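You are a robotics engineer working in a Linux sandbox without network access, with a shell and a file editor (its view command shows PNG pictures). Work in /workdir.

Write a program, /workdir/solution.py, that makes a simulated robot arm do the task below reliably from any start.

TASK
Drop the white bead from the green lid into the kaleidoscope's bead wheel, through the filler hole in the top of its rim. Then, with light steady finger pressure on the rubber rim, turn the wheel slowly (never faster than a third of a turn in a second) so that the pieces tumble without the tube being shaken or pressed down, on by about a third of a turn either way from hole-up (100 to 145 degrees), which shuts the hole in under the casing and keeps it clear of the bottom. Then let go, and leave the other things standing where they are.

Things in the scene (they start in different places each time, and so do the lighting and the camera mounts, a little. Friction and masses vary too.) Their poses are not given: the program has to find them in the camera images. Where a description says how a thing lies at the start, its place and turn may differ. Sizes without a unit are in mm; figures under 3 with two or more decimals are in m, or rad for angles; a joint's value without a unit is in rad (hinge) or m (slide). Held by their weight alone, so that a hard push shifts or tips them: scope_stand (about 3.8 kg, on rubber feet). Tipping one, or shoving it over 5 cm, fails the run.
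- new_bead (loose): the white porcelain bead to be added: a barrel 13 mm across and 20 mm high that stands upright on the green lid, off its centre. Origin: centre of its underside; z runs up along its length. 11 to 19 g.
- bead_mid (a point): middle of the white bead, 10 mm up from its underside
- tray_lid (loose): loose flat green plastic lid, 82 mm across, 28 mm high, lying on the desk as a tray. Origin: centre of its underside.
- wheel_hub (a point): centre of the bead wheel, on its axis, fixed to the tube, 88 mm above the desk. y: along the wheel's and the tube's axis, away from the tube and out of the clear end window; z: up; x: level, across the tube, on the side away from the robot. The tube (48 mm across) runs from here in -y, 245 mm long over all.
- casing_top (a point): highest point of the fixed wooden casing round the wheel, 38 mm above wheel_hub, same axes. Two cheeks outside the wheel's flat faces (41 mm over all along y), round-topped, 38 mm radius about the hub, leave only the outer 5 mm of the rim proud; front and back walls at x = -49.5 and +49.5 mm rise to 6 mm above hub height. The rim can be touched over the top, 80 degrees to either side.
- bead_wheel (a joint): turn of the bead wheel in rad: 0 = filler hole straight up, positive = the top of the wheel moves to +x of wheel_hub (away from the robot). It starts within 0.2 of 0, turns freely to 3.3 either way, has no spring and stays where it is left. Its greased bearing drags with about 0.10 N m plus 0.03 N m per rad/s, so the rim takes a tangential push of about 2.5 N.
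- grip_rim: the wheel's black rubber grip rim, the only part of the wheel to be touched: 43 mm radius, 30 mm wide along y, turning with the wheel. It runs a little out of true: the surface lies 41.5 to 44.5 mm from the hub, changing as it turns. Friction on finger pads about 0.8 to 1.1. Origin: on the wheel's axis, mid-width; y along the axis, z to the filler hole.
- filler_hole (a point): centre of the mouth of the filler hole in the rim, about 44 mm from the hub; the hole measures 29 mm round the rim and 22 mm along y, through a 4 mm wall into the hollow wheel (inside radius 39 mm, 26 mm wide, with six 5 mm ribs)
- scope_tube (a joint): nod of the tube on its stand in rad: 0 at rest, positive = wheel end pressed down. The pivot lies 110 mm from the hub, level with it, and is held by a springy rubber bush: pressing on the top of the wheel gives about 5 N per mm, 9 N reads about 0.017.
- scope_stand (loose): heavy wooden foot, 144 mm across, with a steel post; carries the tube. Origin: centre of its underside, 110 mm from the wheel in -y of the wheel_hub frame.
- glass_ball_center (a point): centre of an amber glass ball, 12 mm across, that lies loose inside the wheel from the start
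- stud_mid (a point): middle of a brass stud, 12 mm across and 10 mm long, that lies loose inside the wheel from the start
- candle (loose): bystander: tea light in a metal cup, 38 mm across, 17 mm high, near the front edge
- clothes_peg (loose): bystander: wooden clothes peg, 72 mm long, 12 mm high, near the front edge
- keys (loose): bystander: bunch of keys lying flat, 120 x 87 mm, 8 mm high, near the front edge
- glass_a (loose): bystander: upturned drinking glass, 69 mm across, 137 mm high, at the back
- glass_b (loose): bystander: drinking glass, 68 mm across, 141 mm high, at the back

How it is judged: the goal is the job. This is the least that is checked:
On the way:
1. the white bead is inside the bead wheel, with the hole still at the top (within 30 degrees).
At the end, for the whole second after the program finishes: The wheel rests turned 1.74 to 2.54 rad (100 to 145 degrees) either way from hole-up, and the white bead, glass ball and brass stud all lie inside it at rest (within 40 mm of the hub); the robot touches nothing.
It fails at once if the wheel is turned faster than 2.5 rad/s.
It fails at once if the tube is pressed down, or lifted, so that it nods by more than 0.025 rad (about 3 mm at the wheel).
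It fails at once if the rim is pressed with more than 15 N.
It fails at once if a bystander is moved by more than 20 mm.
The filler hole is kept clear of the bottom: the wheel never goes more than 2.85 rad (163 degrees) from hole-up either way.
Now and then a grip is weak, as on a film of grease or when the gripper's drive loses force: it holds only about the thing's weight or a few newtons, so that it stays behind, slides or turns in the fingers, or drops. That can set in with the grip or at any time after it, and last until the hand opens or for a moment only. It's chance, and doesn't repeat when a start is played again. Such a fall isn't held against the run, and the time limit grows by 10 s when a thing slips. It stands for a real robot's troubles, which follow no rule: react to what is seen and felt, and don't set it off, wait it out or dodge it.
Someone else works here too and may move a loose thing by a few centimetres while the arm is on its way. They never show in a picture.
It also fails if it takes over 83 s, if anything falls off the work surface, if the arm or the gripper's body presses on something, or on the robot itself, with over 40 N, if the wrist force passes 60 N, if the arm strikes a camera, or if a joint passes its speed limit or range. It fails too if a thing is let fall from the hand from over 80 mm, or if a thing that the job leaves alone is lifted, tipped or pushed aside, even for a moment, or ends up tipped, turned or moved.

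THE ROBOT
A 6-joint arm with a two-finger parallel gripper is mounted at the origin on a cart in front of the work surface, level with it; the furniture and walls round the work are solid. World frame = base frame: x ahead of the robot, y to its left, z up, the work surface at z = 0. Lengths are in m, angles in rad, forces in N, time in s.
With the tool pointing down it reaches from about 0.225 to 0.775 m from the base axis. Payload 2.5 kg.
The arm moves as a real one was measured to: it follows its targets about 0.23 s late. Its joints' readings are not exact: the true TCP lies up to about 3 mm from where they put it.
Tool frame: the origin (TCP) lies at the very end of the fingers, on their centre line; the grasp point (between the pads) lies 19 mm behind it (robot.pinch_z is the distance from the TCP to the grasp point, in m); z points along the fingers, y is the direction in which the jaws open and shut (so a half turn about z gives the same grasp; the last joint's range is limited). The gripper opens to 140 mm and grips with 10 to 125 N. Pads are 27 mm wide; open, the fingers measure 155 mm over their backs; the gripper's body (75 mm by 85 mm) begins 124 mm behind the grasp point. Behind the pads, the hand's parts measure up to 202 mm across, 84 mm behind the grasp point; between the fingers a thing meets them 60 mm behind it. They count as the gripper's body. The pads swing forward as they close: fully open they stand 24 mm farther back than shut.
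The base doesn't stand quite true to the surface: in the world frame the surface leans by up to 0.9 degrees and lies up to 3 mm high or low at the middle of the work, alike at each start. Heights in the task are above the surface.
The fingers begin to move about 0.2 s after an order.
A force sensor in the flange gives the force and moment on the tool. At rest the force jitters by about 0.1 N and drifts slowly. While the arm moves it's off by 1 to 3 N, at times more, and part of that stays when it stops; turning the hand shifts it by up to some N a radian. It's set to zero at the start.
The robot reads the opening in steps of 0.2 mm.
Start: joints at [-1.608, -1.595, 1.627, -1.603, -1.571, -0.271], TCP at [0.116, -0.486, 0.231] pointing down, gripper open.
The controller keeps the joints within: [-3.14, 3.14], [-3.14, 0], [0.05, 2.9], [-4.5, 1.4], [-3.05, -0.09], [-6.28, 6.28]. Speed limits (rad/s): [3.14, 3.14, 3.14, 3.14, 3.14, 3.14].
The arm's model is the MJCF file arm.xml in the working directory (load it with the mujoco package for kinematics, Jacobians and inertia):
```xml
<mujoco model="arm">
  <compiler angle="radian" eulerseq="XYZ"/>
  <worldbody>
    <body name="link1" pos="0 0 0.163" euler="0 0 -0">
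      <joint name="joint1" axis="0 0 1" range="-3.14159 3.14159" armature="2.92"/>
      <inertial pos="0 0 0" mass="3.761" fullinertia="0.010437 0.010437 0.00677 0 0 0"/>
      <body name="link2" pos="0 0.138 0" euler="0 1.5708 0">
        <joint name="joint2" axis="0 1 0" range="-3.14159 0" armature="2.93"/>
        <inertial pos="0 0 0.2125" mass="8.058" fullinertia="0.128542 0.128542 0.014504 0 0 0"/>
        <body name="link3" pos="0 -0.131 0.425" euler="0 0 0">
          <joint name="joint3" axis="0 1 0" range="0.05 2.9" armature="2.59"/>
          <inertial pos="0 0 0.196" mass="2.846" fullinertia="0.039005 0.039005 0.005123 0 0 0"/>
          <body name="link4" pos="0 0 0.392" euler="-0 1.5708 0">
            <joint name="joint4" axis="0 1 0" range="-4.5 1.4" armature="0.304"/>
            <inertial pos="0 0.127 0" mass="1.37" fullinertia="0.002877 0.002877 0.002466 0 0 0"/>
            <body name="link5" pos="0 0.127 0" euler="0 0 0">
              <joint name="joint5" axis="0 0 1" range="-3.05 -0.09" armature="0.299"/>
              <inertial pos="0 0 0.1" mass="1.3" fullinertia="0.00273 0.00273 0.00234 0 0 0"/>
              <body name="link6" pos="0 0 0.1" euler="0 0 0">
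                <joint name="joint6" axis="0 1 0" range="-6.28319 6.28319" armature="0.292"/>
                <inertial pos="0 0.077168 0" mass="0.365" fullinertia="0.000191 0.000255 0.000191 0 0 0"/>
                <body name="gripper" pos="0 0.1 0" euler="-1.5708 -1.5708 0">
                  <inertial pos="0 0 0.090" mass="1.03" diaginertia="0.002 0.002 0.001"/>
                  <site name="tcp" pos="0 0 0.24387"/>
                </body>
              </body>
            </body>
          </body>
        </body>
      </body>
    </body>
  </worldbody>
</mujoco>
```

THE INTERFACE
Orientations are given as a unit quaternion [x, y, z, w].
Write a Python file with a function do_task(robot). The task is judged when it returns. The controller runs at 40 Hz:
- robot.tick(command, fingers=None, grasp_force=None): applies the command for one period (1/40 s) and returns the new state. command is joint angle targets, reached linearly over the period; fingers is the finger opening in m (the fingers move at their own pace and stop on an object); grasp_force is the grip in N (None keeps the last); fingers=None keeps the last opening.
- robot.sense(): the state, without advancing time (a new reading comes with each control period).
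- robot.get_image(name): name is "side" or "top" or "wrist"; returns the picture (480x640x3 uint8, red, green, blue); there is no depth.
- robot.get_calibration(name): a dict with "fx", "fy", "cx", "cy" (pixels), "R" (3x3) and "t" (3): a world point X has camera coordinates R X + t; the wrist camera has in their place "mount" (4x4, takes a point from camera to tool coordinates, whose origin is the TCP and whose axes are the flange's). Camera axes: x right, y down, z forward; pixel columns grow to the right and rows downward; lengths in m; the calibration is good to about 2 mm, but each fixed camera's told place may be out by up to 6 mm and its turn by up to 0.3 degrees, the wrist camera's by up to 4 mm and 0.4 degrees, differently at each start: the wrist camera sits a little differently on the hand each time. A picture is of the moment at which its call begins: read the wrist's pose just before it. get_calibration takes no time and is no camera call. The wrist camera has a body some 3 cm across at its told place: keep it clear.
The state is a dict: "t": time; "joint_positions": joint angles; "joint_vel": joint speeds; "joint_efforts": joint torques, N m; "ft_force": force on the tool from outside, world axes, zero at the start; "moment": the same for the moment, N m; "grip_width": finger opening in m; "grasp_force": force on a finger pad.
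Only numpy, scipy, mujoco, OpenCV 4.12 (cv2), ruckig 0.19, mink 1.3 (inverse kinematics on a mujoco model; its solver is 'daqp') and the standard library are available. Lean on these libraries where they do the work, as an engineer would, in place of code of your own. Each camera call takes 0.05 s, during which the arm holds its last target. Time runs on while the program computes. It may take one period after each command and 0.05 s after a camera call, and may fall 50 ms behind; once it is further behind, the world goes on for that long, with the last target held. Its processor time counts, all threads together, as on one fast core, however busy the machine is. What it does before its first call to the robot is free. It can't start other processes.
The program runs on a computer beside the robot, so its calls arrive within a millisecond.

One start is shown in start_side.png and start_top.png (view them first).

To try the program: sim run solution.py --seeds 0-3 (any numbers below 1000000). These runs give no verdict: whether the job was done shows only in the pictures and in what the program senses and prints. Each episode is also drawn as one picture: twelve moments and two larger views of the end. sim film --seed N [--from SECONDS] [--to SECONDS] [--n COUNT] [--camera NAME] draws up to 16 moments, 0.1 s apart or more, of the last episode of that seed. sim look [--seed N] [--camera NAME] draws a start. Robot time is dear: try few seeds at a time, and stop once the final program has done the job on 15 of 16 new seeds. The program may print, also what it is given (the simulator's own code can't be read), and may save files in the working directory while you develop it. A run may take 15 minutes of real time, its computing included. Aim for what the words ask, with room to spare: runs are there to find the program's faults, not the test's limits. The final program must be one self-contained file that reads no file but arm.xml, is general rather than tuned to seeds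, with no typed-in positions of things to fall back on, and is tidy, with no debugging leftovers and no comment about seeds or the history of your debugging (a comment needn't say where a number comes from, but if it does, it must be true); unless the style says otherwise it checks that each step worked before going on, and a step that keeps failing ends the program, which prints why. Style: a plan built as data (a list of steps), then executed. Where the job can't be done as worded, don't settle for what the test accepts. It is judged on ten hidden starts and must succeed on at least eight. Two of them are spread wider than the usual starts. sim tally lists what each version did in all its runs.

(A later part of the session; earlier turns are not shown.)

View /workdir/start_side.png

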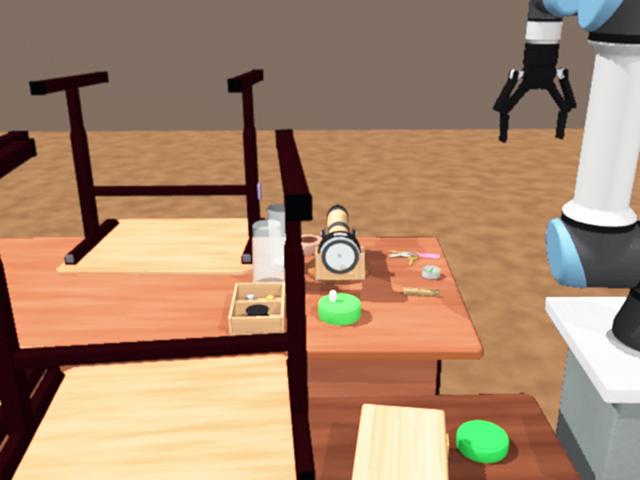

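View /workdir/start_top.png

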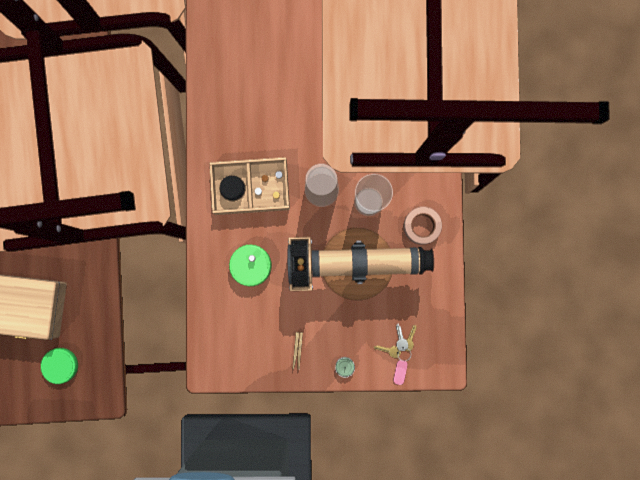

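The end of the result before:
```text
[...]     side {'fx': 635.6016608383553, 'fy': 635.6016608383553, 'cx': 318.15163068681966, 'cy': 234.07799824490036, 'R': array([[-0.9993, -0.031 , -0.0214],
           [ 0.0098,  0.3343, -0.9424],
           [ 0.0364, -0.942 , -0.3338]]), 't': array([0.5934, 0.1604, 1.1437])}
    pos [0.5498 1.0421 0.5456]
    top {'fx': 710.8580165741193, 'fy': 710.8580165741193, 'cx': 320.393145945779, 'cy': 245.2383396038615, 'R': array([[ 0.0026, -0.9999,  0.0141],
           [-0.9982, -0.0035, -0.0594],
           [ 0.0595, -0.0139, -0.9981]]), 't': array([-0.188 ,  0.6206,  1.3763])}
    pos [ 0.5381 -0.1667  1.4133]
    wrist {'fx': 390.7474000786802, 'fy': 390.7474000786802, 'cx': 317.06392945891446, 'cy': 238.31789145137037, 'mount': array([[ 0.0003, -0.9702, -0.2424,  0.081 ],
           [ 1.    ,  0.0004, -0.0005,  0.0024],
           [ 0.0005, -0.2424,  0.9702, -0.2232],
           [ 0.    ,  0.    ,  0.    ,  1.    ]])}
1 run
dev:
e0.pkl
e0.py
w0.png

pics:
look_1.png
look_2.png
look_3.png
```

```bash
cd /workdir; cat > dev/k.py <<'E'
import numpy as np, mujoco, pickle,cv2
np.set_printoptions(precision=4,suppress=True)
m=mujoco.MjModel.from_xml_path('arm.xml'); d=mujoco.MjData(m)
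d.qpos[:]=[-1.608, -1.595, 1.627, -1.603, -1.571, -0.271]; mujoco.mj_forward(m,d)
print(d.site_xpos, d.site_xmat.reshape(3,3))
D=pickle.load(open('dev/e0.pkl','rb'))
c,im=D['top']
def bp(u,v,z):
    o=-c['R'].T@c['t']; r=c['R'].T@np.array([(u-c['cx'])/c['fx'],(v-c['cy'])/c['fy'],1]); return o+r*(z-o[2])/r[2]
for n,p in dict(lid=(250,265,.028),hub=(300,263,.13),eye=(433,260,.1),glassa=(321,180,.137),glassb=(373,194,.14),chairbar=(352,110,.45),chairbar2=(352,160,.3),chair3=(133,200,.3),desk1=(187,392,0),desk2=(466,388,0),box=(288,210,.03),lid2=(58,366,.028)).items(): print(n,bp(*p))
cv2.imwrite('dev/z.png',cv2.resize(im[180:330,200:450,::-1],None,fx=4,fy=4,interpolation=cv2.INTER_CUBIC))
E
python3 dev/k.py
```

View /workdir/dev/w0.png

View /workdir/dev/z.png

```text
[[ 0.1159 -0.4862  0.2315]] [[ 0.2317 -0.9728 -0.0002]
 [-0.9728 -0.2317 -0.0002]
 [ 0.0001  0.0003 -1.    ]]
lid [ 0.5817 -0.049   0.028 ]
hub [ 0.5824 -0.1478  0.13  ]
eye [ 0.5897 -0.3937  0.1   ]
glassa [ 0.7324 -0.1853  0.137 ]
glassb [ 0.7069 -0.2791  0.14  ]
chairbar [ 0.7818 -0.2231  0.45  ]
chairbar2 [ 0.7397 -0.2318  0.3   ]
chair3 [0.6746 0.1121 0.3   ]
desk1 [0.3329 0.0747 0.    ]
desk2 [ 0.341  -0.4746  0.    ]
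box [ 0.6893 -0.1225  0.03  ]
lid2 [0.3863 0.318  0.028 ]
```

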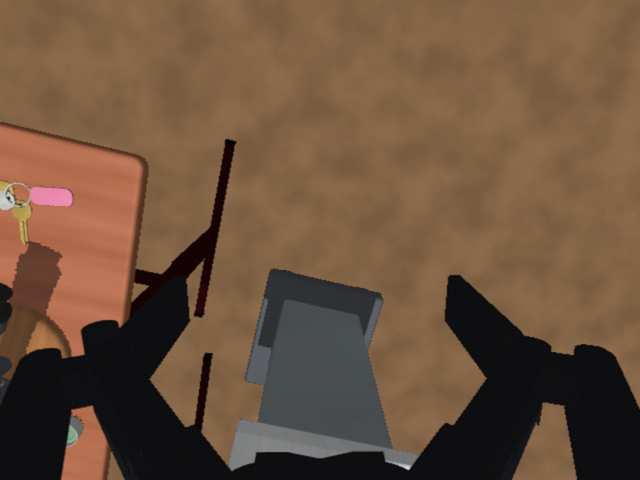

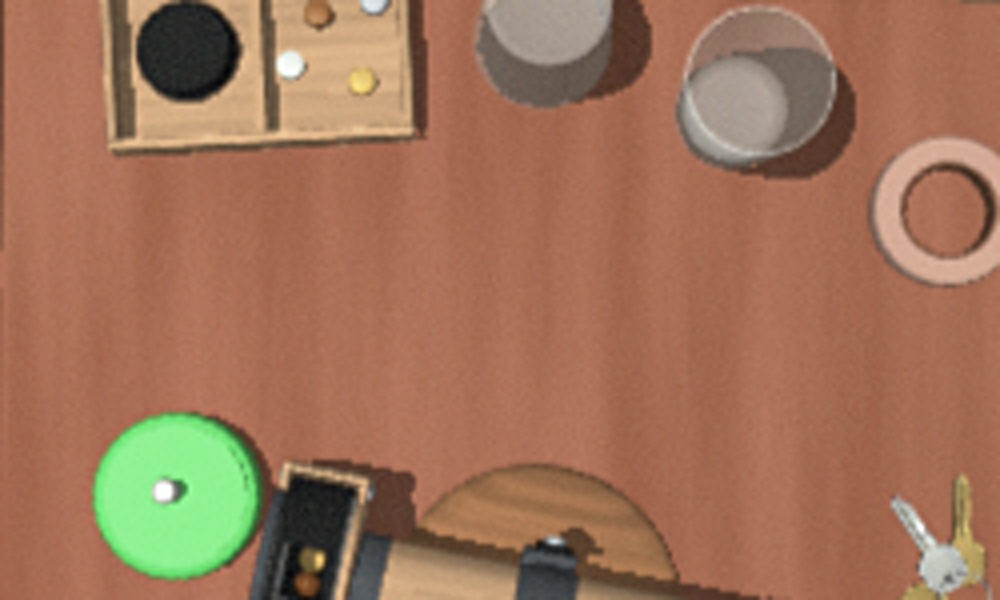

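```bash
cd /workdir; for s in $(seq 0 15); do sim look --seed $s --camera top >/dev/null; cp pics/look_$s*.png dev/ 2>/dev/null; done; ls pics; python3 - <<'E'
import cv2,numpy as np,glob
ims=[]
for s in range(16):
    f=[f for f in glob.glob(f'pics/look_{s}*.png') if f.split('_')[1].split('.')[0]==str(s)]
    f=sorted(f,key=len)[-1]
    ims.append(cv2.imread(f)[120:420,130:530])
cv2.imwrite('dev/z.png',np.vstack([np.hstack(ims[i*4:i*4+4]) for i in range(4)]))
E
```

View /workdir/dev/z.png

```text
look_1.png
look_10.png
look_11.png
look_12.png
look_13.png
look_14.png
look_15.png
look_16.png
look_17.png
look_18.png
look_19.png
look_2.png
look_3.png
look_4.png
look_5.png
look_6.png
look_7.png
look_8.png
look_9.png
Traceback (most recent call last):
  File "<stdin>", line 5, in <module>
IndexError: list index out of range
```

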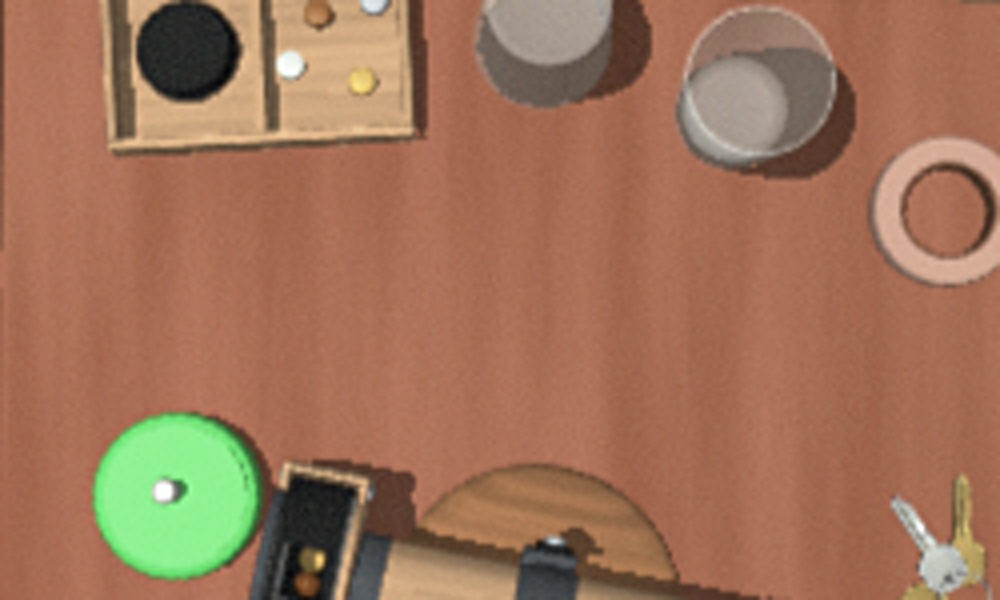

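```bash
cd /workdir; rm dev/look_*; python3 - <<'E'
import cv2,numpy as np,glob
ims=[cv2.imread(f'pics/look_{s+4}.png')[120:420,130:530] for s in range(16)]
cv2.imwrite('dev/z.png',np.vstack([np.hstack(ims[i*4:i*4+4]) for i in range(4)]))
E
```

View /workdir/dev/z.png

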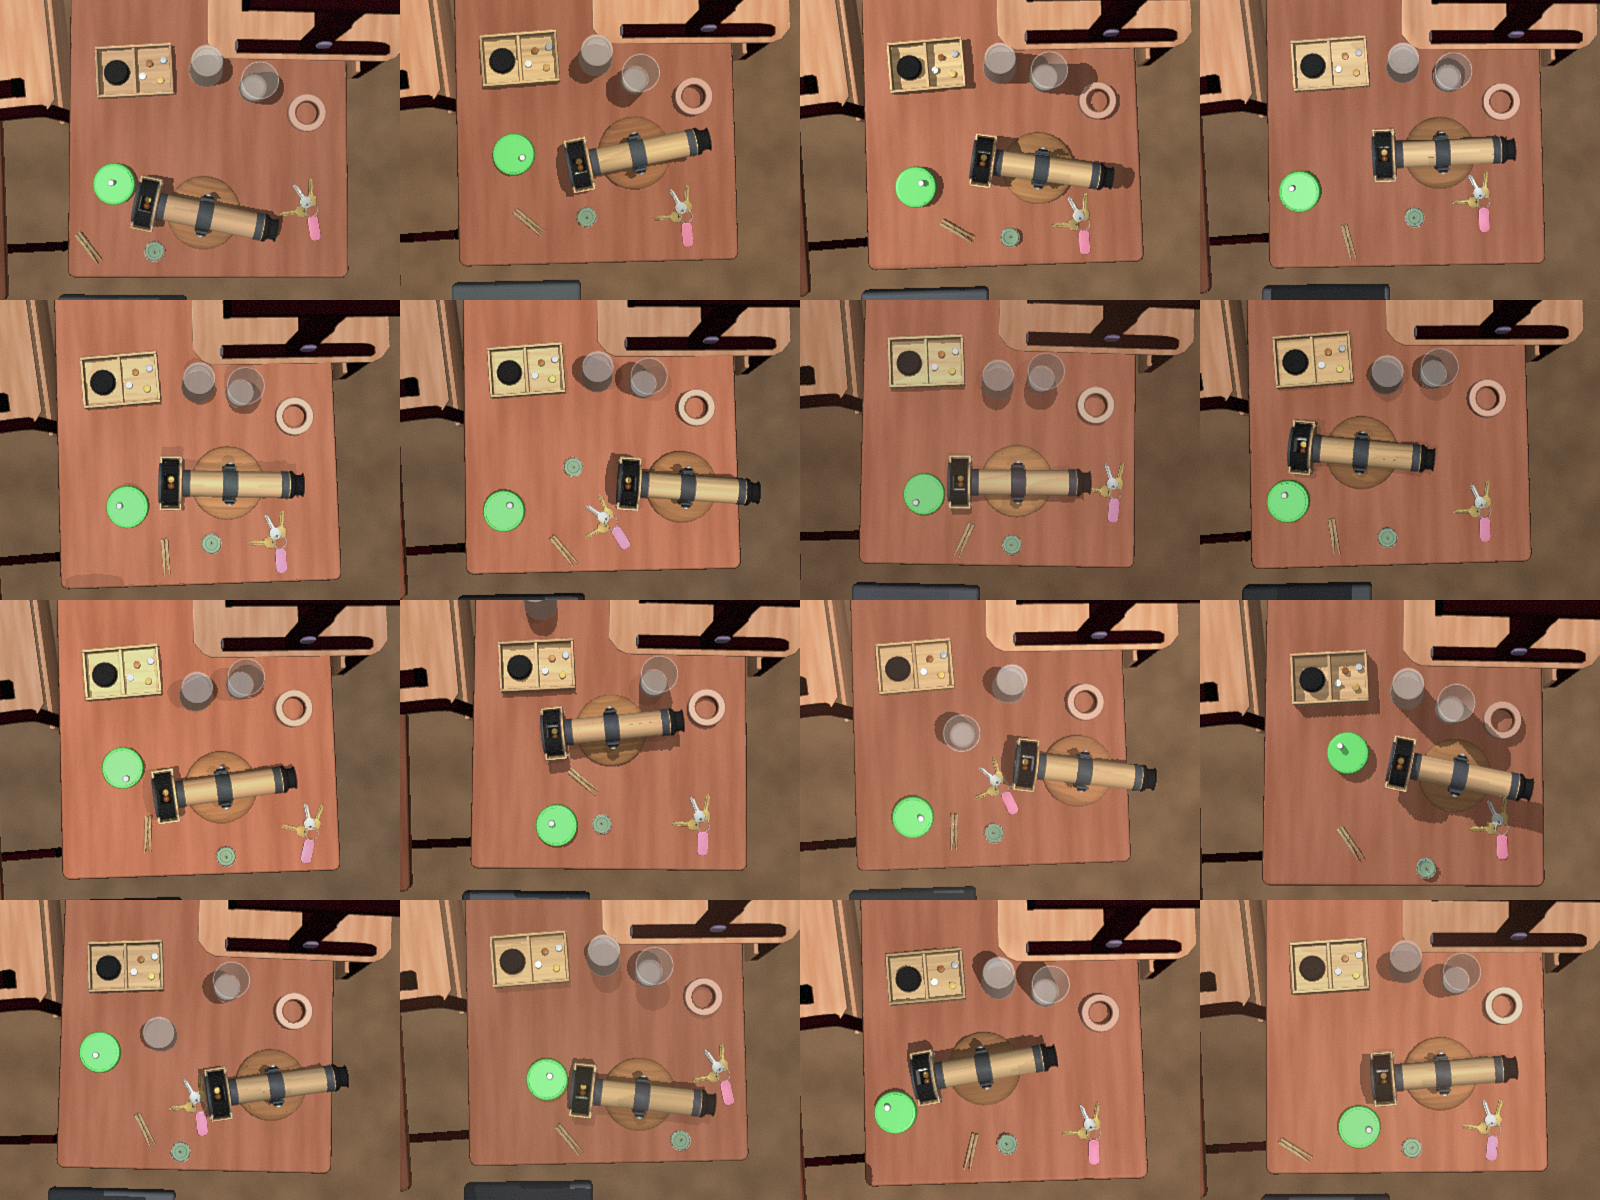

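```bash
cd /workdir; cat > dev/base.py <<'E'
import numpy as np, cv2, pickle, time, mujoco, mink
from scipy.spatial.transform import Rotation as Rot
from ruckig import Ruckig, InputParameter, Trajectory
cv2.setNumThreads(1)
np.set_printoptions(precision=4,suppress=True,linewidth=150)
DT=.025
def down(yaw):
    c,s=np.cos(yaw),np.sin(yaw)
    return np.array([[-s,c,0],[c,s,0],[0,0,-1.]])
class Arm:
    def __init__(s,robot):
        s.r=robot; s.m=mujoco.MjModel.from_xml_path('arm.xml'); s.d=mujoco.MjData(s.m)
        s.cfg=mink.Configuration(s.m); s.task=mink.FrameTask('tcp','site',1.,1.)
        s.st=robot.sense(); s.q=np.array(s.st['joint_positions']); s.p,s.R=s.fk(s.q); s.log=[]
    def fk(s,q):
        s.d.qpos[:]=q; mujoco.mj_kinematics(s.m,s.d); return s.d.site_xpos[0].copy(), s.d.site_xmat[0].reshape(3,3).copy()
    def go(s,p,R,**k):
        s.cfg.update(s.q); s.task.set_target(mink.SE3.from_rotation_and_translation(mink.SO3.from_matrix(R),p))
        for _ in range(2): s.cfg.integrate_inplace(mink.solve_ik(s.cfg,[s.task],1.,'daqp',damping=1e-9,limits=[]),1.)
        s.q=s.cfg.q.copy(); s.p,s.R=np.array(p),R; s.tick(**k)
    def tick(s,**k):
        s.st=s.r.tick(s.q,**k); s.log.append(np.r_[s.st['t'],s.p,s.fk(s.st['joint_positions'])[0],s.st['ft_force'],s.st['moment'],s.st['grip_width'],s.st['grasp_force']])
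    def wait(s,T,**k):
        for _ in range(int(T/DT)): s.tick(**k)
    def move(s,p,R=None,v=.3,**k):
        p=np.array(p,float);R=s.R if R is None else R; p0,R0=s.p,s.R
        w=Rot.from_matrix(R@R0.T).as_rotvec(); L=max(np.linalg.norm(p-p0),np.linalg.norm(w)*.25,1e-6)
        i=InputParameter(1); i.current_position=[0];i.target_position=[L];i.max_velocity=[v];i.max_acceleration=[.8];i.max_jerk=[5]
        tr=Trajectory(1);Ruckig(1).calculate(i,tr)
        for t in np.arange(DT,tr.duration+DT,DT):
            a=tr.at_time(min(t,tr.duration))[0][0]/L
            s.go(p0+a*(p-p0),Rot.from_rotvec(a*w).as_matrix()@R0,**k)
    def snap(s,n='wrist'):
        st=s.r.sense(); p,R=s.fk(st['joint_positions']); im=s.r.get_image(n)
        return dict(im=im,p=p,R=R,c=s.r.get_calibration(n),w=st['grip_width'],t=st['t'])
def rect(v,z,x0,x1,y0,y1,res):
    c=v['c'];K=np.array([[c['fx'],0,c['cx']],[0,c['fy'],c['cy']],[0,0,1]])
    H=K@np.c_[c['R'][:,0]*res,c['R'][:,1]*res,c['R']@[x0,y0,z]+c['t']]
    return cv2.warpPerspective(v['im'],H,(int((x1-x0)/res),int((y1-y0)/res)),flags=cv2.INTER_LINEAR|cv2.WARP_INVERSE_MAP)
def coarse(v):
    res=.002;x0,y0=.25,-.6
    im=rect(v,.028,x0,.85,y0,.15,res).astype(int)
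    g=((im[...,1]-np.maximum(im[...,0],im[...,2]))>35).astype(np.float32)
    k=cv2.getStructuringElement(cv2.MORPH_ELLIPSE,(41,41)).astype(np.float32)
    l=cv2.minMaxLoc(cv2.filter2D(g,-1,k))[3]; lid=np.array([x0+l[0]*res,y0+l[1]*res,.028])
    im=rect(v,.11,x0,.85,y0,.15,res)[...,0].astype(np.float32)
    f=np.clip((im-70)/60,0,1)
    best=[]
    X,Y=np.meshgrid(np.arange(-70,71)*res,np.arange(-70,71)*res)
    for a in np.radians(np.arange(-40,41,2)):
        x=np.cos(a)*X+np.sin(a)*Y;y=-np.sin(a)*X+np.cos(a)*Y-.11
        T=-1.*((abs(x)<.04)&(abs(y)<.015))-1.*((abs(x)<.024)&(abs(y+.11)<.009))+.7*((abs(x)<.018)&(abs(abs(y+.11)-.04)<.025))
        _,sc,_,l=cv2.minMaxLoc(cv2.filter2D(f-.5,-1,T.astype(np.float32)))
        best.append((sc,a,l))
    sc,a,l=max(best)
    hub=np.array([x0+l[0]*res-.11*np.sin(a),y0+l[1]*res+.11*np.cos(a),.088])
    return lid,hub,a
E
cat dev/base.py > dev/e1.py; cat >> dev/e1.py <<'E'
def do_task(robot):
    A=Arm(robot); D={}
    D['top']=A.snap('top');D['side']=A.snap('side');D['w0']=A.snap()
    lid,hub,yaw=coarse(D['top']); print(lid,hub,yaw,A.r.sense()['t'])
    R=down(yaw)
    A.move([.35,-.35,.26],down(-1.5),fingers=.0); A.move(hub+[0,0,.16],R); A.wait(.6); D['h0c']=A.snap()
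    A.wait(1.5,fingers=.06);D['h0']=A.snap()
    A.move(hub+[0,0,.075],R); A.wait(.6); D['h1']=A.snap()
    A.wait(1.2,fingers=.013);D['h1c']=A.snap();D['sidec']=A.snap('side')
    A.wait(1.2,fingers=.06)
    A.move(hub+[0,0,.09]+R[:,0]*.06,R); A.wait(.6); D['h2']=A.snap()
    A.move([*lid[:2],.17],R); A.wait(.6); D['l0']=A.snap()
    A.move([*lid[:2],.08],R); A.wait(.6); D['l1']=A.snap()
    D['log']=np.array(A.log)
    pickle.dump(D,open('dev/e1_%d.pkl'%(hub[0]*1000),'wb'))
E
sim run dev/e1.py --seeds 1,3 ; ls dev
```

```text
seed 1: ran (16.01 s, 0.51 s of it while the program computed)
  peaks (forces smoothed over 0.04 s; joint_speed as a share of its limit): {'wrist_N': 0.82, 'joint_speed': 0.27}
  printed:
    [ 0.534 -0.054  0.028] [ 0.5109 -0.1797  0.088 ] 0.17453292519943295 0.6583
seed 3: ran (15.97 s, 0.42 s of it while the program computed)
  peaks (forces smoothed over 0.04 s; joint_speed as a share of its limit): {'wrist_N': 0.89, 'joint_speed': 0.26}
  printed:
    [ 0.472 -0.018  0.028] [ 0.5402 -0.1841  0.088 ] 0.03490658503988659 0.575
seed 1 drawn, picture: /workdir/pics/film_3_1.png
seed 3 drawn, picture: /workdir/pics/film_3_3.png
2 run
base.py
e0.pkl
e0.py
e1.py
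e1_510.pkl
e1_540.pkl
k.py
w0.png
z.png
```

```bash
cd /workdir; python3 - <<'E'
import pickle,cv2,numpy as np
for n in (510,540):
    D=pickle.load(open(f'dev/e1_{n}.pkl','rb'))
    ims=[D[k]['im'][...,::-1] for k in ['h0c','h0','h1','h1c','h2','l1']]
    cv2.imwrite(f'dev/z{n}.png',np.vstack([np.hstack(ims[:3]),np.hstack(ims[3:])]))
E
```

View /workdir/dev/z510.png

View /workdir/dev/z540.png

View /workdir/pics/film_3_1.png

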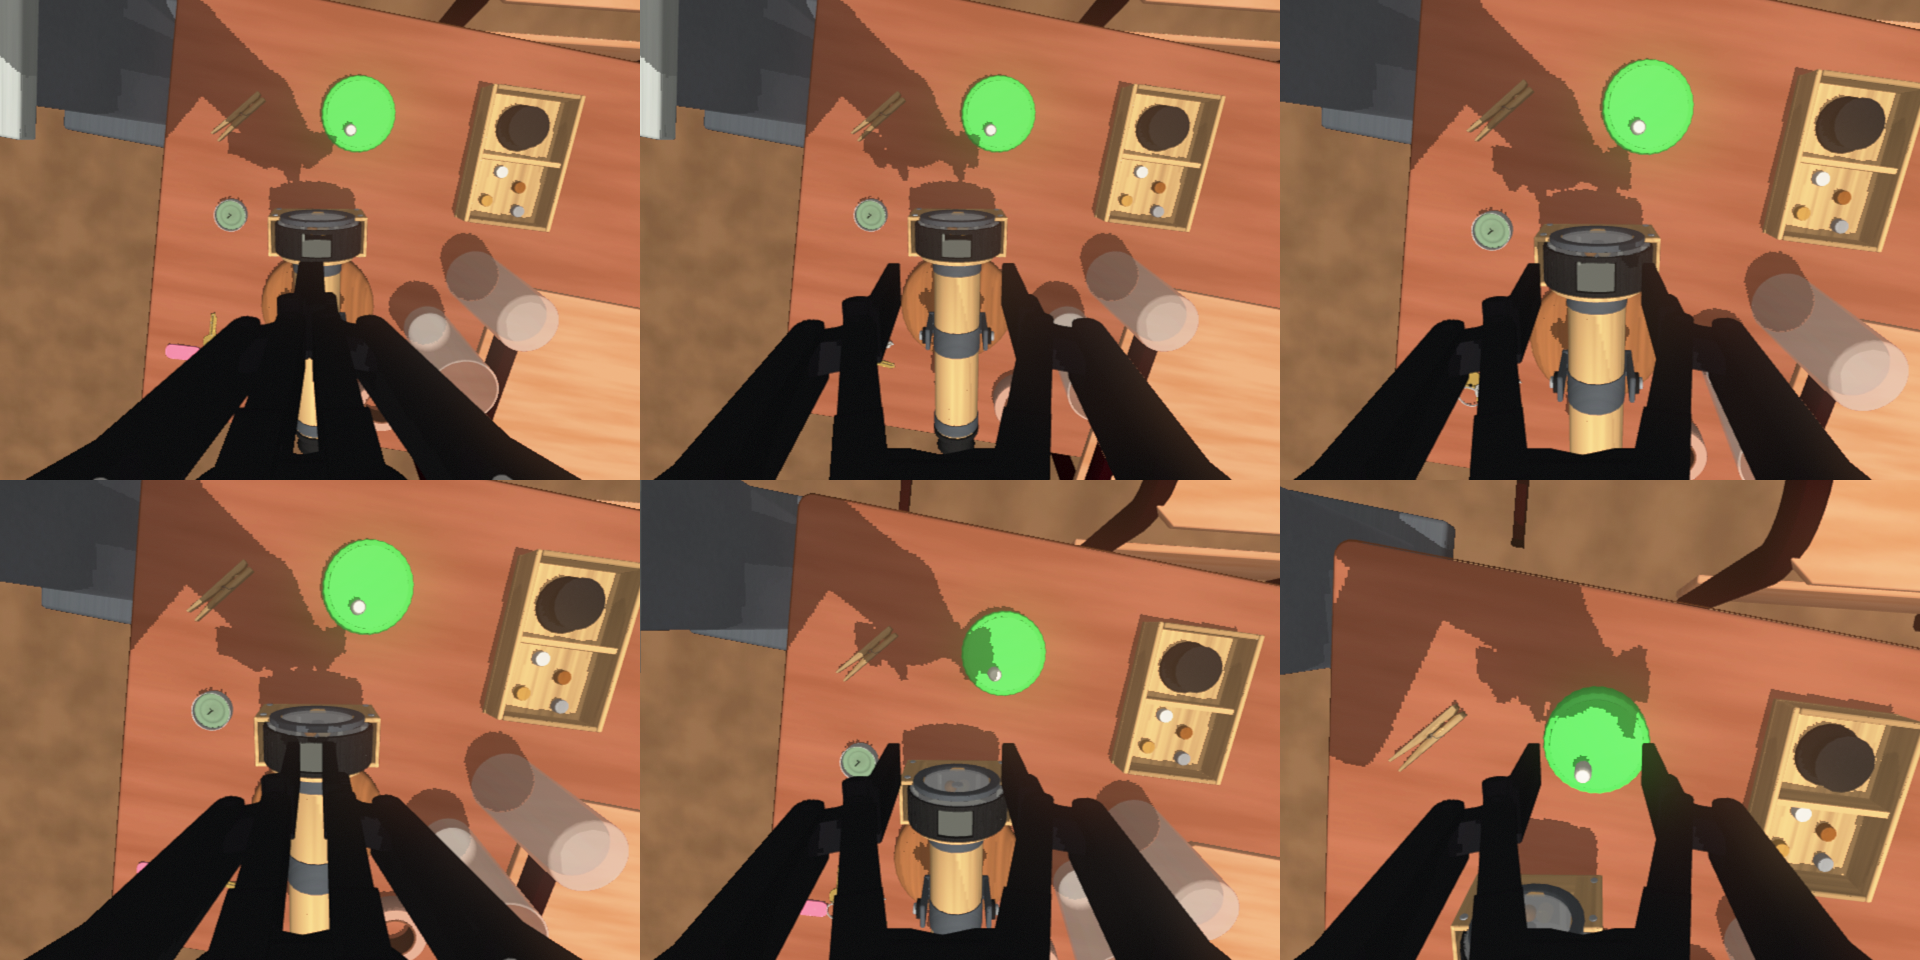

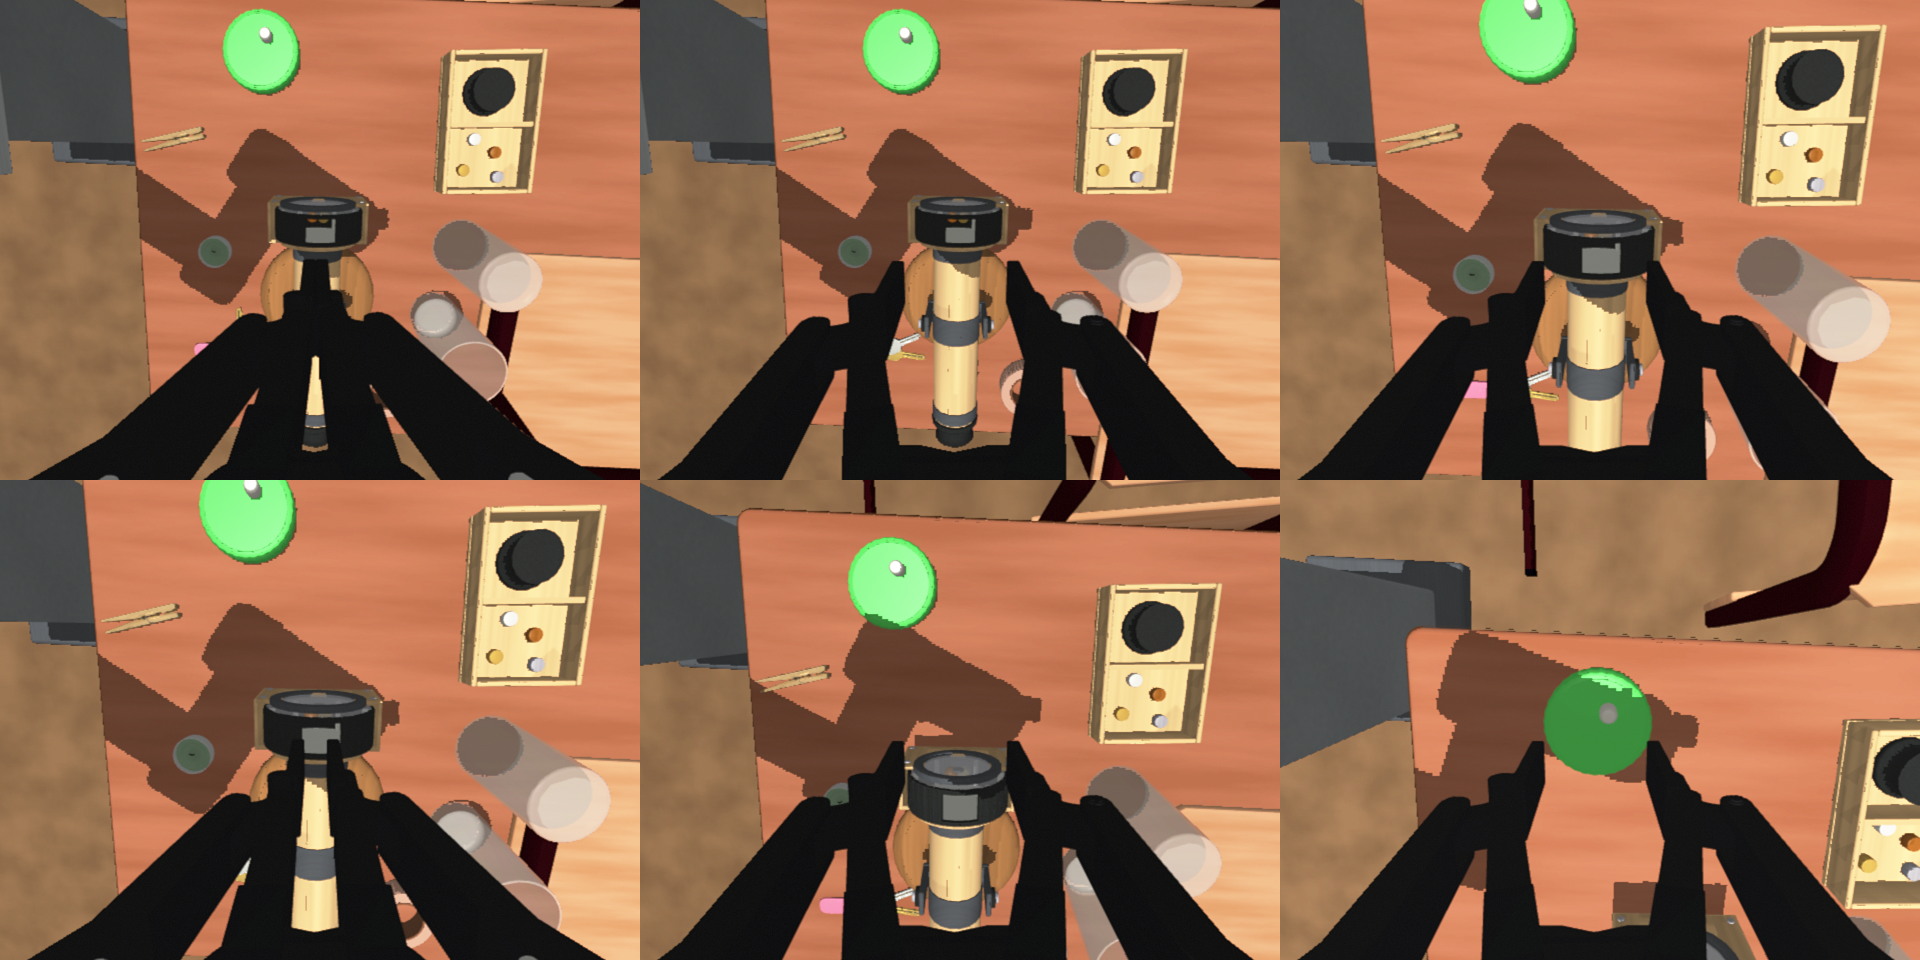

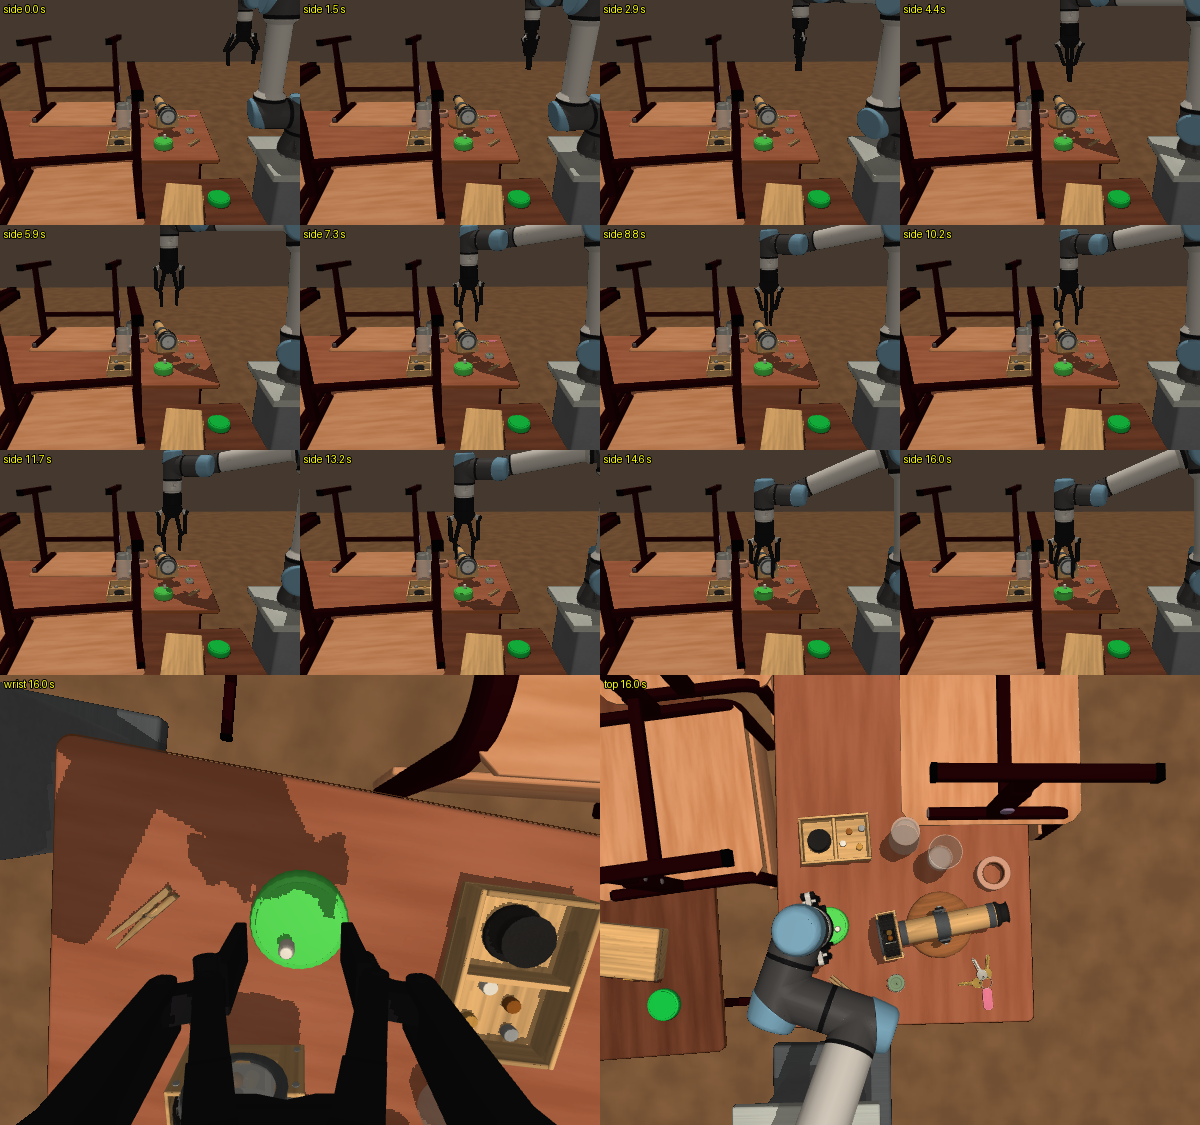

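```bash
cd /workdir; python3 - <<'E'
import pickle,cv2,numpy as np
np.set_printoptions(precision=4,suppress=True,linewidth=170)
rows=[]
for n in (510,540):
    D=pickle.load(open(f'dev/e1_{n}.pkl','rb'))
    f=lambda k,y:cv2.resize(D[k]['im'][y:y+120,240:400,::-1],None,fx=4,fy=4,interpolation=cv2.INTER_CUBIC)
    r=np.hstack([f('h0c',190),f('h1',195),f('h2',255)])
    rows.append((255*(r/255.)**.6).astype(np.uint8))
    print(D['w0']['c'])
    L=D['log']
    if n==510:
      for l in L[::10]: print(round(l[0],2),(l[4:7]-l[1:4])*1000,l[7:10],l[13:])
cv2.imwrite('dev/z.png',np.vstack(rows))
E
```

View /workdir/dev/z.png

```text
{'fx': 390.7474000786802, 'fy': 390.7474000786802, 'cx': 317.06392945891446, 'cy': 238.31789145137037, 'mount': array([[ 0.0003, -0.9702, -0.2424,  0.081 ],
       [ 1.    ,  0.0004, -0.0005,  0.0024],
       [ 0.0005, -0.2424,  0.9702, -0.2232],
       [ 0.    ,  0.    ,  0.    ,  1.    ]])}
0.68 [-0.0087 -0.005  -0.0011] [ 0.259   0.2961 -0.08  ] [0.1401 0.    ]
0.93 [-9.5614 -5.567  -1.1913] [-0.9047  0.4875 -0.4922] [0.124 0.   ]
1.18 [-33.3166 -19.5976  -4.1731] [-1.2123  0.1668 -0.4389] [0.0615 0.    ]
1.43 [-42.1985 -25.3865  -5.2351] [ 2.1983  2.1283 -1.1813] [0.001 0.   ]
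1.68 [-43.3346 -26.3176  -5.373 ] [ 0.7022  2.0836 -0.1959] [0. 0.]
1.93 [-42.9499 -26.1505  -5.3153] [ 2.5613  3.6749 -0.6365] [0. 0.]
2.18 [-27.0942 -16.6934  -3.3269] [ 2.1809  5.0619 -0.3891] [0. 0.]
2.43 [-5.836  -3.6818 -0.696 ] [0.9176 4.7319 0.0299] [0. 0.]
2.68 [-7.4744 -7.6247  0.3987] [0.8971 4.3131 0.1049] [0. 0.]
2.93 [-20.3318 -21.7005   1.4918] [-0.227   4.9118  0.9246] [0. 0.]
3.18 [-24.5319 -26.5301   1.8572] [-0.1469  5.8563 -0.2467] [0. 0.]
3.43 [-25.0552 -27.218    1.9162] [-0.2243  6.2001  0.6228] [0. 0.]
3.68 [-25.1282 -27.3282   1.938 ] [-2.0352  6.9491 -1.3764] [0. 0.]
3.93 [-24.0031 -26.1385   1.8738] [-3.8543  7.0468 -1.465 ] [0. 0.]
4.18 [-12.5628 -13.7682   0.9921] [-3.5426  6.3594 -0.0456] [0. 0.]
4.43 [-2.1938 -2.3984  0.1588] [-4.099   6.0252 -0.1158] [0. 0.]
4.68 [-0.2601 -0.2834  0.0152] [-4.3555  6.3902 -0.0385] [0. 0.]
4.98 [-0.0175 -0.0189  0.0007] [-4.6294  5.7704  0.3247] [0. 0.]
5.23 [-0.006  -0.0038 -0.0013] [-4.4353  6.3644  0.4579] [0.0161 0.    ]
5.48 [-0.0004  0.     -0.0001] [-4.427   6.4563  0.1613] [0.06 0.  ]
5.73 [-0.0004  0.     -0.0001] [-4.3669  6.1931  0.44  ] [0.06 0.  ]
5.98 [-0.0004  0.     -0.0001] [-4.5118  6.1392  0.4511] [0.06 0.  ]
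6.23 [ 0.0019  0.0035 -0.0001] [-4.2721  6.2706  0.1693] [0.06 0.  ]
6.53 [ 0.003  -0.0022  0.0188] [-4.5986  6.299   0.224 ] [0.06 0.  ]
6.78 [ 0.0688 -0.0461 14.4061] [-4.4856  6.4095  0.7736] [0.06 0.  ]
7.03 [ 0.4047 -0.2652 38.3125] [-4.0151  6.373   0.2691] [0.06 0.  ]
7.28 [ 0.2909 -0.1943 19.0834] [-4.1943  5.6211 -0.6763] [0.06 0.  ]
7.53 [ 0.0487 -0.0377  2.7823] [-4.444   6.4273 -0.1495] [0.06 0.  ]
7.78 [-0.0053  0.0033  0.3139] [-3.8246  6.1033  0.5137] [0.06 0.  ]
8.08 [-0.0014  0.0007  0.016 ] [-3.6035  6.1108  0.8145] [0.06 0.  ]
8.33 [-0.0004 -0.      0.0034] [-3.607   6.2128  0.6987] [0.0251 0.    ]
8.58 [ 0.0008 -0.0057  0.0046] [-3.7734  6.2746  0.6753] [0.0129 0.    ]
8.83 [-0.0045  0.0001 -0.0025] [-3.8537  6.3456  0.9729] [0.0129 0.    ]
9.08 [ 0.0011  0.004  -0.0076] [-3.7872  6.2904  0.7116] [0.0129 0.    ]
9.43 [-0.0046  0.0028  0.0038] [-3.5597  6.332   0.6702] [0.0129 0.    ]
9.68 [-0.0012  0.0005 -0.0013] [-3.8234  6.3269  0.6546] [0.0598 0.    ]
9.93 [-0.0012  0.0005 -0.0013] [-3.4981  6.5422  0.8523] [0.06 0.  ]
10.18 [-0.0012  0.0005 -0.0013] [-3.7517  6.4058  0.853 ] [0.06 0.  ]
10.43 [-0.0004 -0.      0.0034] [-3.6451  6.2799  1.083 ] [0.06 0.  ]
10.68 [  1.8774 -10.8031  -2.7716] [-4.0443  5.4016  0.3732] [0.06 0.  ]
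10.93 [  5.2147 -29.1034  -7.4856] [-3.977  5.763  0.16 ] [0.06 0.  ]
11.18 [  2.1267 -10.5406  -2.559 ] [-4.2833  6.9636  0.5004] [0.06 0.  ]
11.43 [ 0.3116 -1.3758 -0.3022] [-4.2727  6.1171 -0.1466] [0.06 0.  ]
11.68 [ 0.0336 -0.1646 -0.0336] [-3.7875  5.6729 -0.2963] [0.06 0.  ]
11.98 [-1.9246 -3.8431  0.4607] [-3.7765  5.4576 -0.3133] [0.06 0.  ]
12.23 [-13.7398 -27.6206   3.3351] [-5.1836  6.3006  0.5645] [0.06 0.  ]
12.48 [-11.1629 -23.0013   2.7869] [-4.7032  6.8155  0.2871] [0.06 0.  ]
12.73 [-1.9732 -4.087   0.4752] [-4.3406  6.2364  0.6679] [0.06 0.  ]
12.98 [-0.235  -0.4806  0.0496] [-3.7781  5.963  -0.1947] [0.06 0.  ]
13.28 [-0.0102 -0.0319  0.1168] [-4.0692  6.1185  0.2079] [0.06 0.  ]
13.53 [ 0.0785 -0.0291 17.5898] [-4.1669  6.3268  0.7994] [0.06 0.  ]
13.78 [ 0.538  -0.1851 39.9719] [-4.4464  5.9171  0.6891] [0.06 0.  ]
14.03 [ 0.3111 -0.1171 18.4893] [-4.2723  6.3285 -0.493 ] [0.06 0.  ]
14.28 [ 0.0199 -0.0141  2.6138] [-4.7153  6.5413  0.1701] [0.06 0.  ]
14.53 [-0.0034  0.0011  0.2947] [-4.5752  6.4195 -0.0338] [0.06 0.  ]
{'fx': 390.7474000786802, 'fy': 390.7474000786802, 'cx': 317.06392945891446, 'cy': 238.31789145137037, 'mount': array([[ 0.0003, -0.9702, -0.2424,  0.081 ],
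       [ 1.    ,  0.0004, -0.0005,  0.0024],
       [ 0.0005, -0.2424,  0.9702, -0.2232],
       [ 0.    ,  0.    ,  0.    ,  1.    ]])}
```

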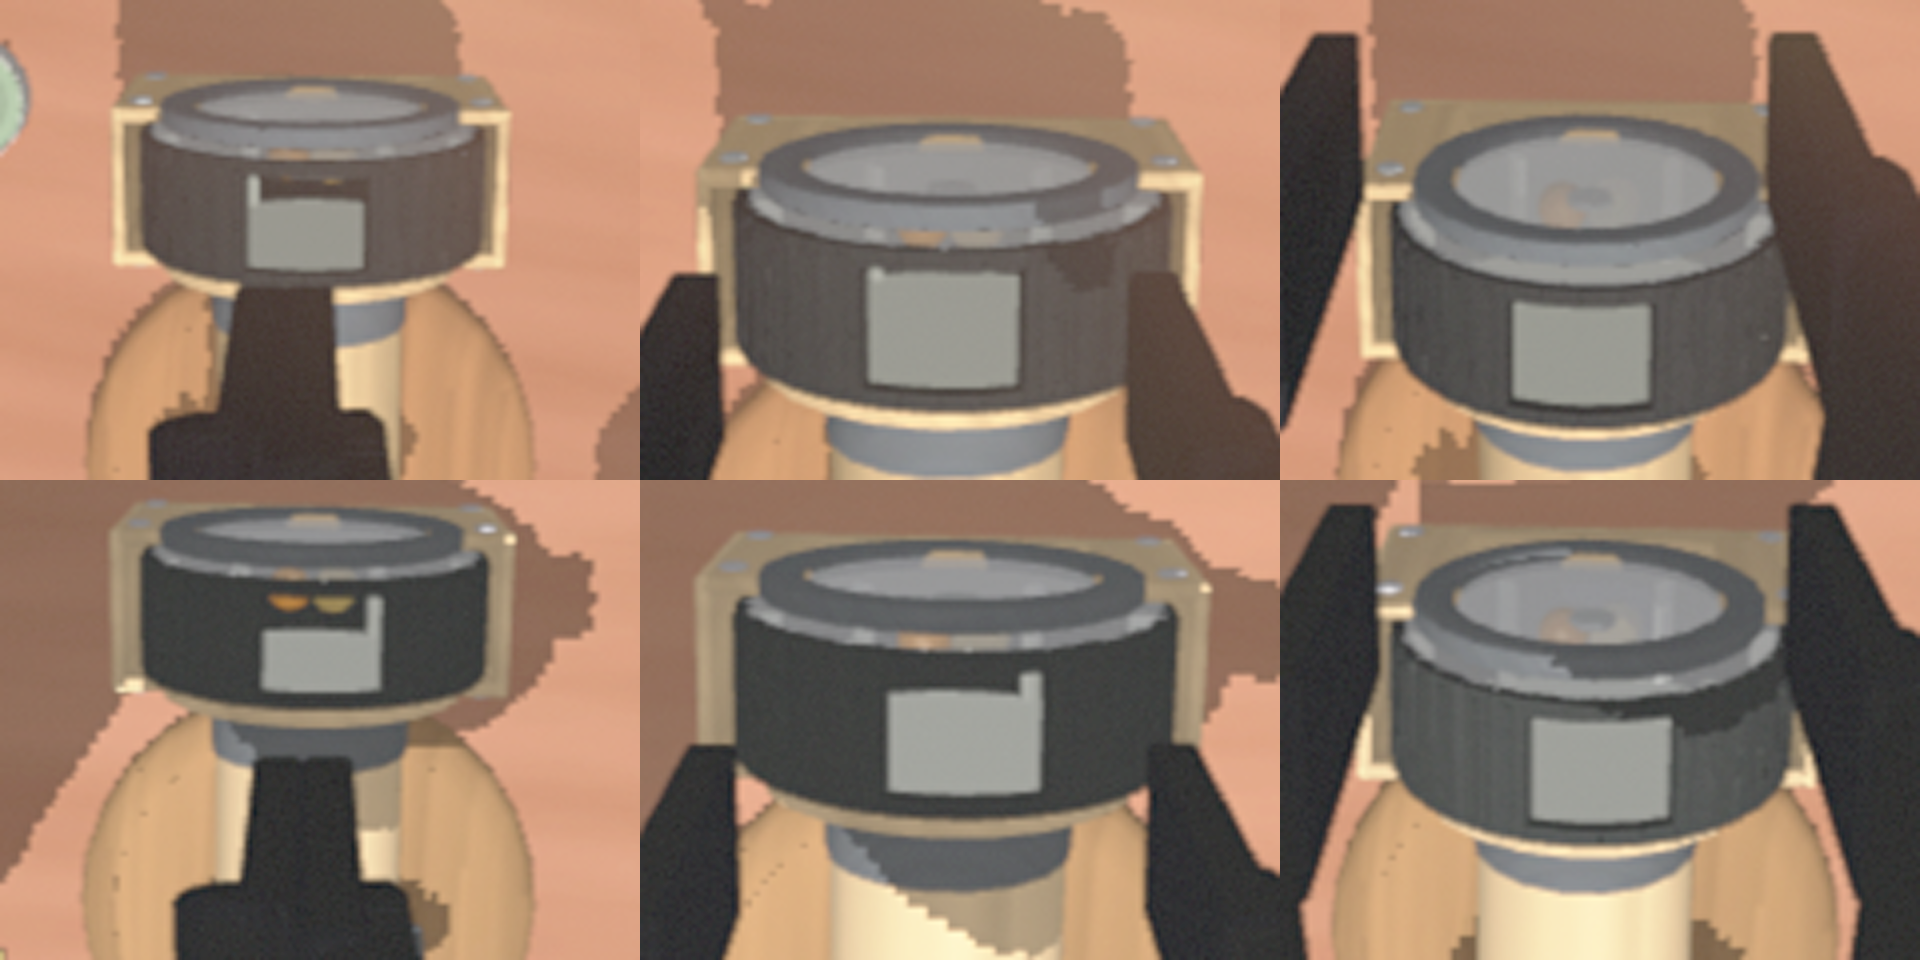

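```bash
cd /workdir; python3 - <<'E'
import pickle,cv2,numpy as np
np.set_printoptions(precision=3,suppress=True,linewidth=170)
D=pickle.load(open('dev/e1_510.pkl','rb'))
cv2.imwrite('dev/z.png',np.vstack([np.hstack([D['top']['im'],D['side']['im']])[...,::-1],np.hstack([cv2.resize(D['sidec']['im'][30:270,200:520],None,fx=2,fy=2),cv2.resize(D['l1']['im'][260:320,265:345],None,fx=8,fy=8,interpolation=cv2.INTER_CUBIC)])[...,::-1]]))
L=D['log']; m=(L[:,0]>6.3)&(L[:,0]<7.9); t=L[m,0];c=L[m,3];y=L[m,6]
from scipy.optimize import least_squares
def sim(p):
    tt=np.arange(t[0],t[-1]+.002,.001);u=np.interp(tt-p[0],t,c);x=u[0];o=[]
    for a in u: x+=(a-x)*.001/p[1];o.append(x)
    return np.interp(t,tt,o)-y
r=least_squares(sim,[.1,.1]);print(r.x,np.abs(r.fun).max()*1000)
for n in (510,540):
  D=pickle.load(open(f'dev/e1_{n}.pkl','rb'));im=D['l1']['im'];print(im[295,303],im[288,300],im[233,328],im[250,330],im[100,400],im[330,330],im[200,200])
E
```

View /workdir/dev/z.png

```text
[0.092 0.131] 0.2768402118657476
[251 249 242] [152 150 136] [117 247 114] [118 245 115] [151 108  74] [204 121  86] [172 101  71]
[231 146 107] [ 58 140  60] [147 144 136] [ 60 142  62] [162 123  86] [220 134  94] [109  68  50]
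```

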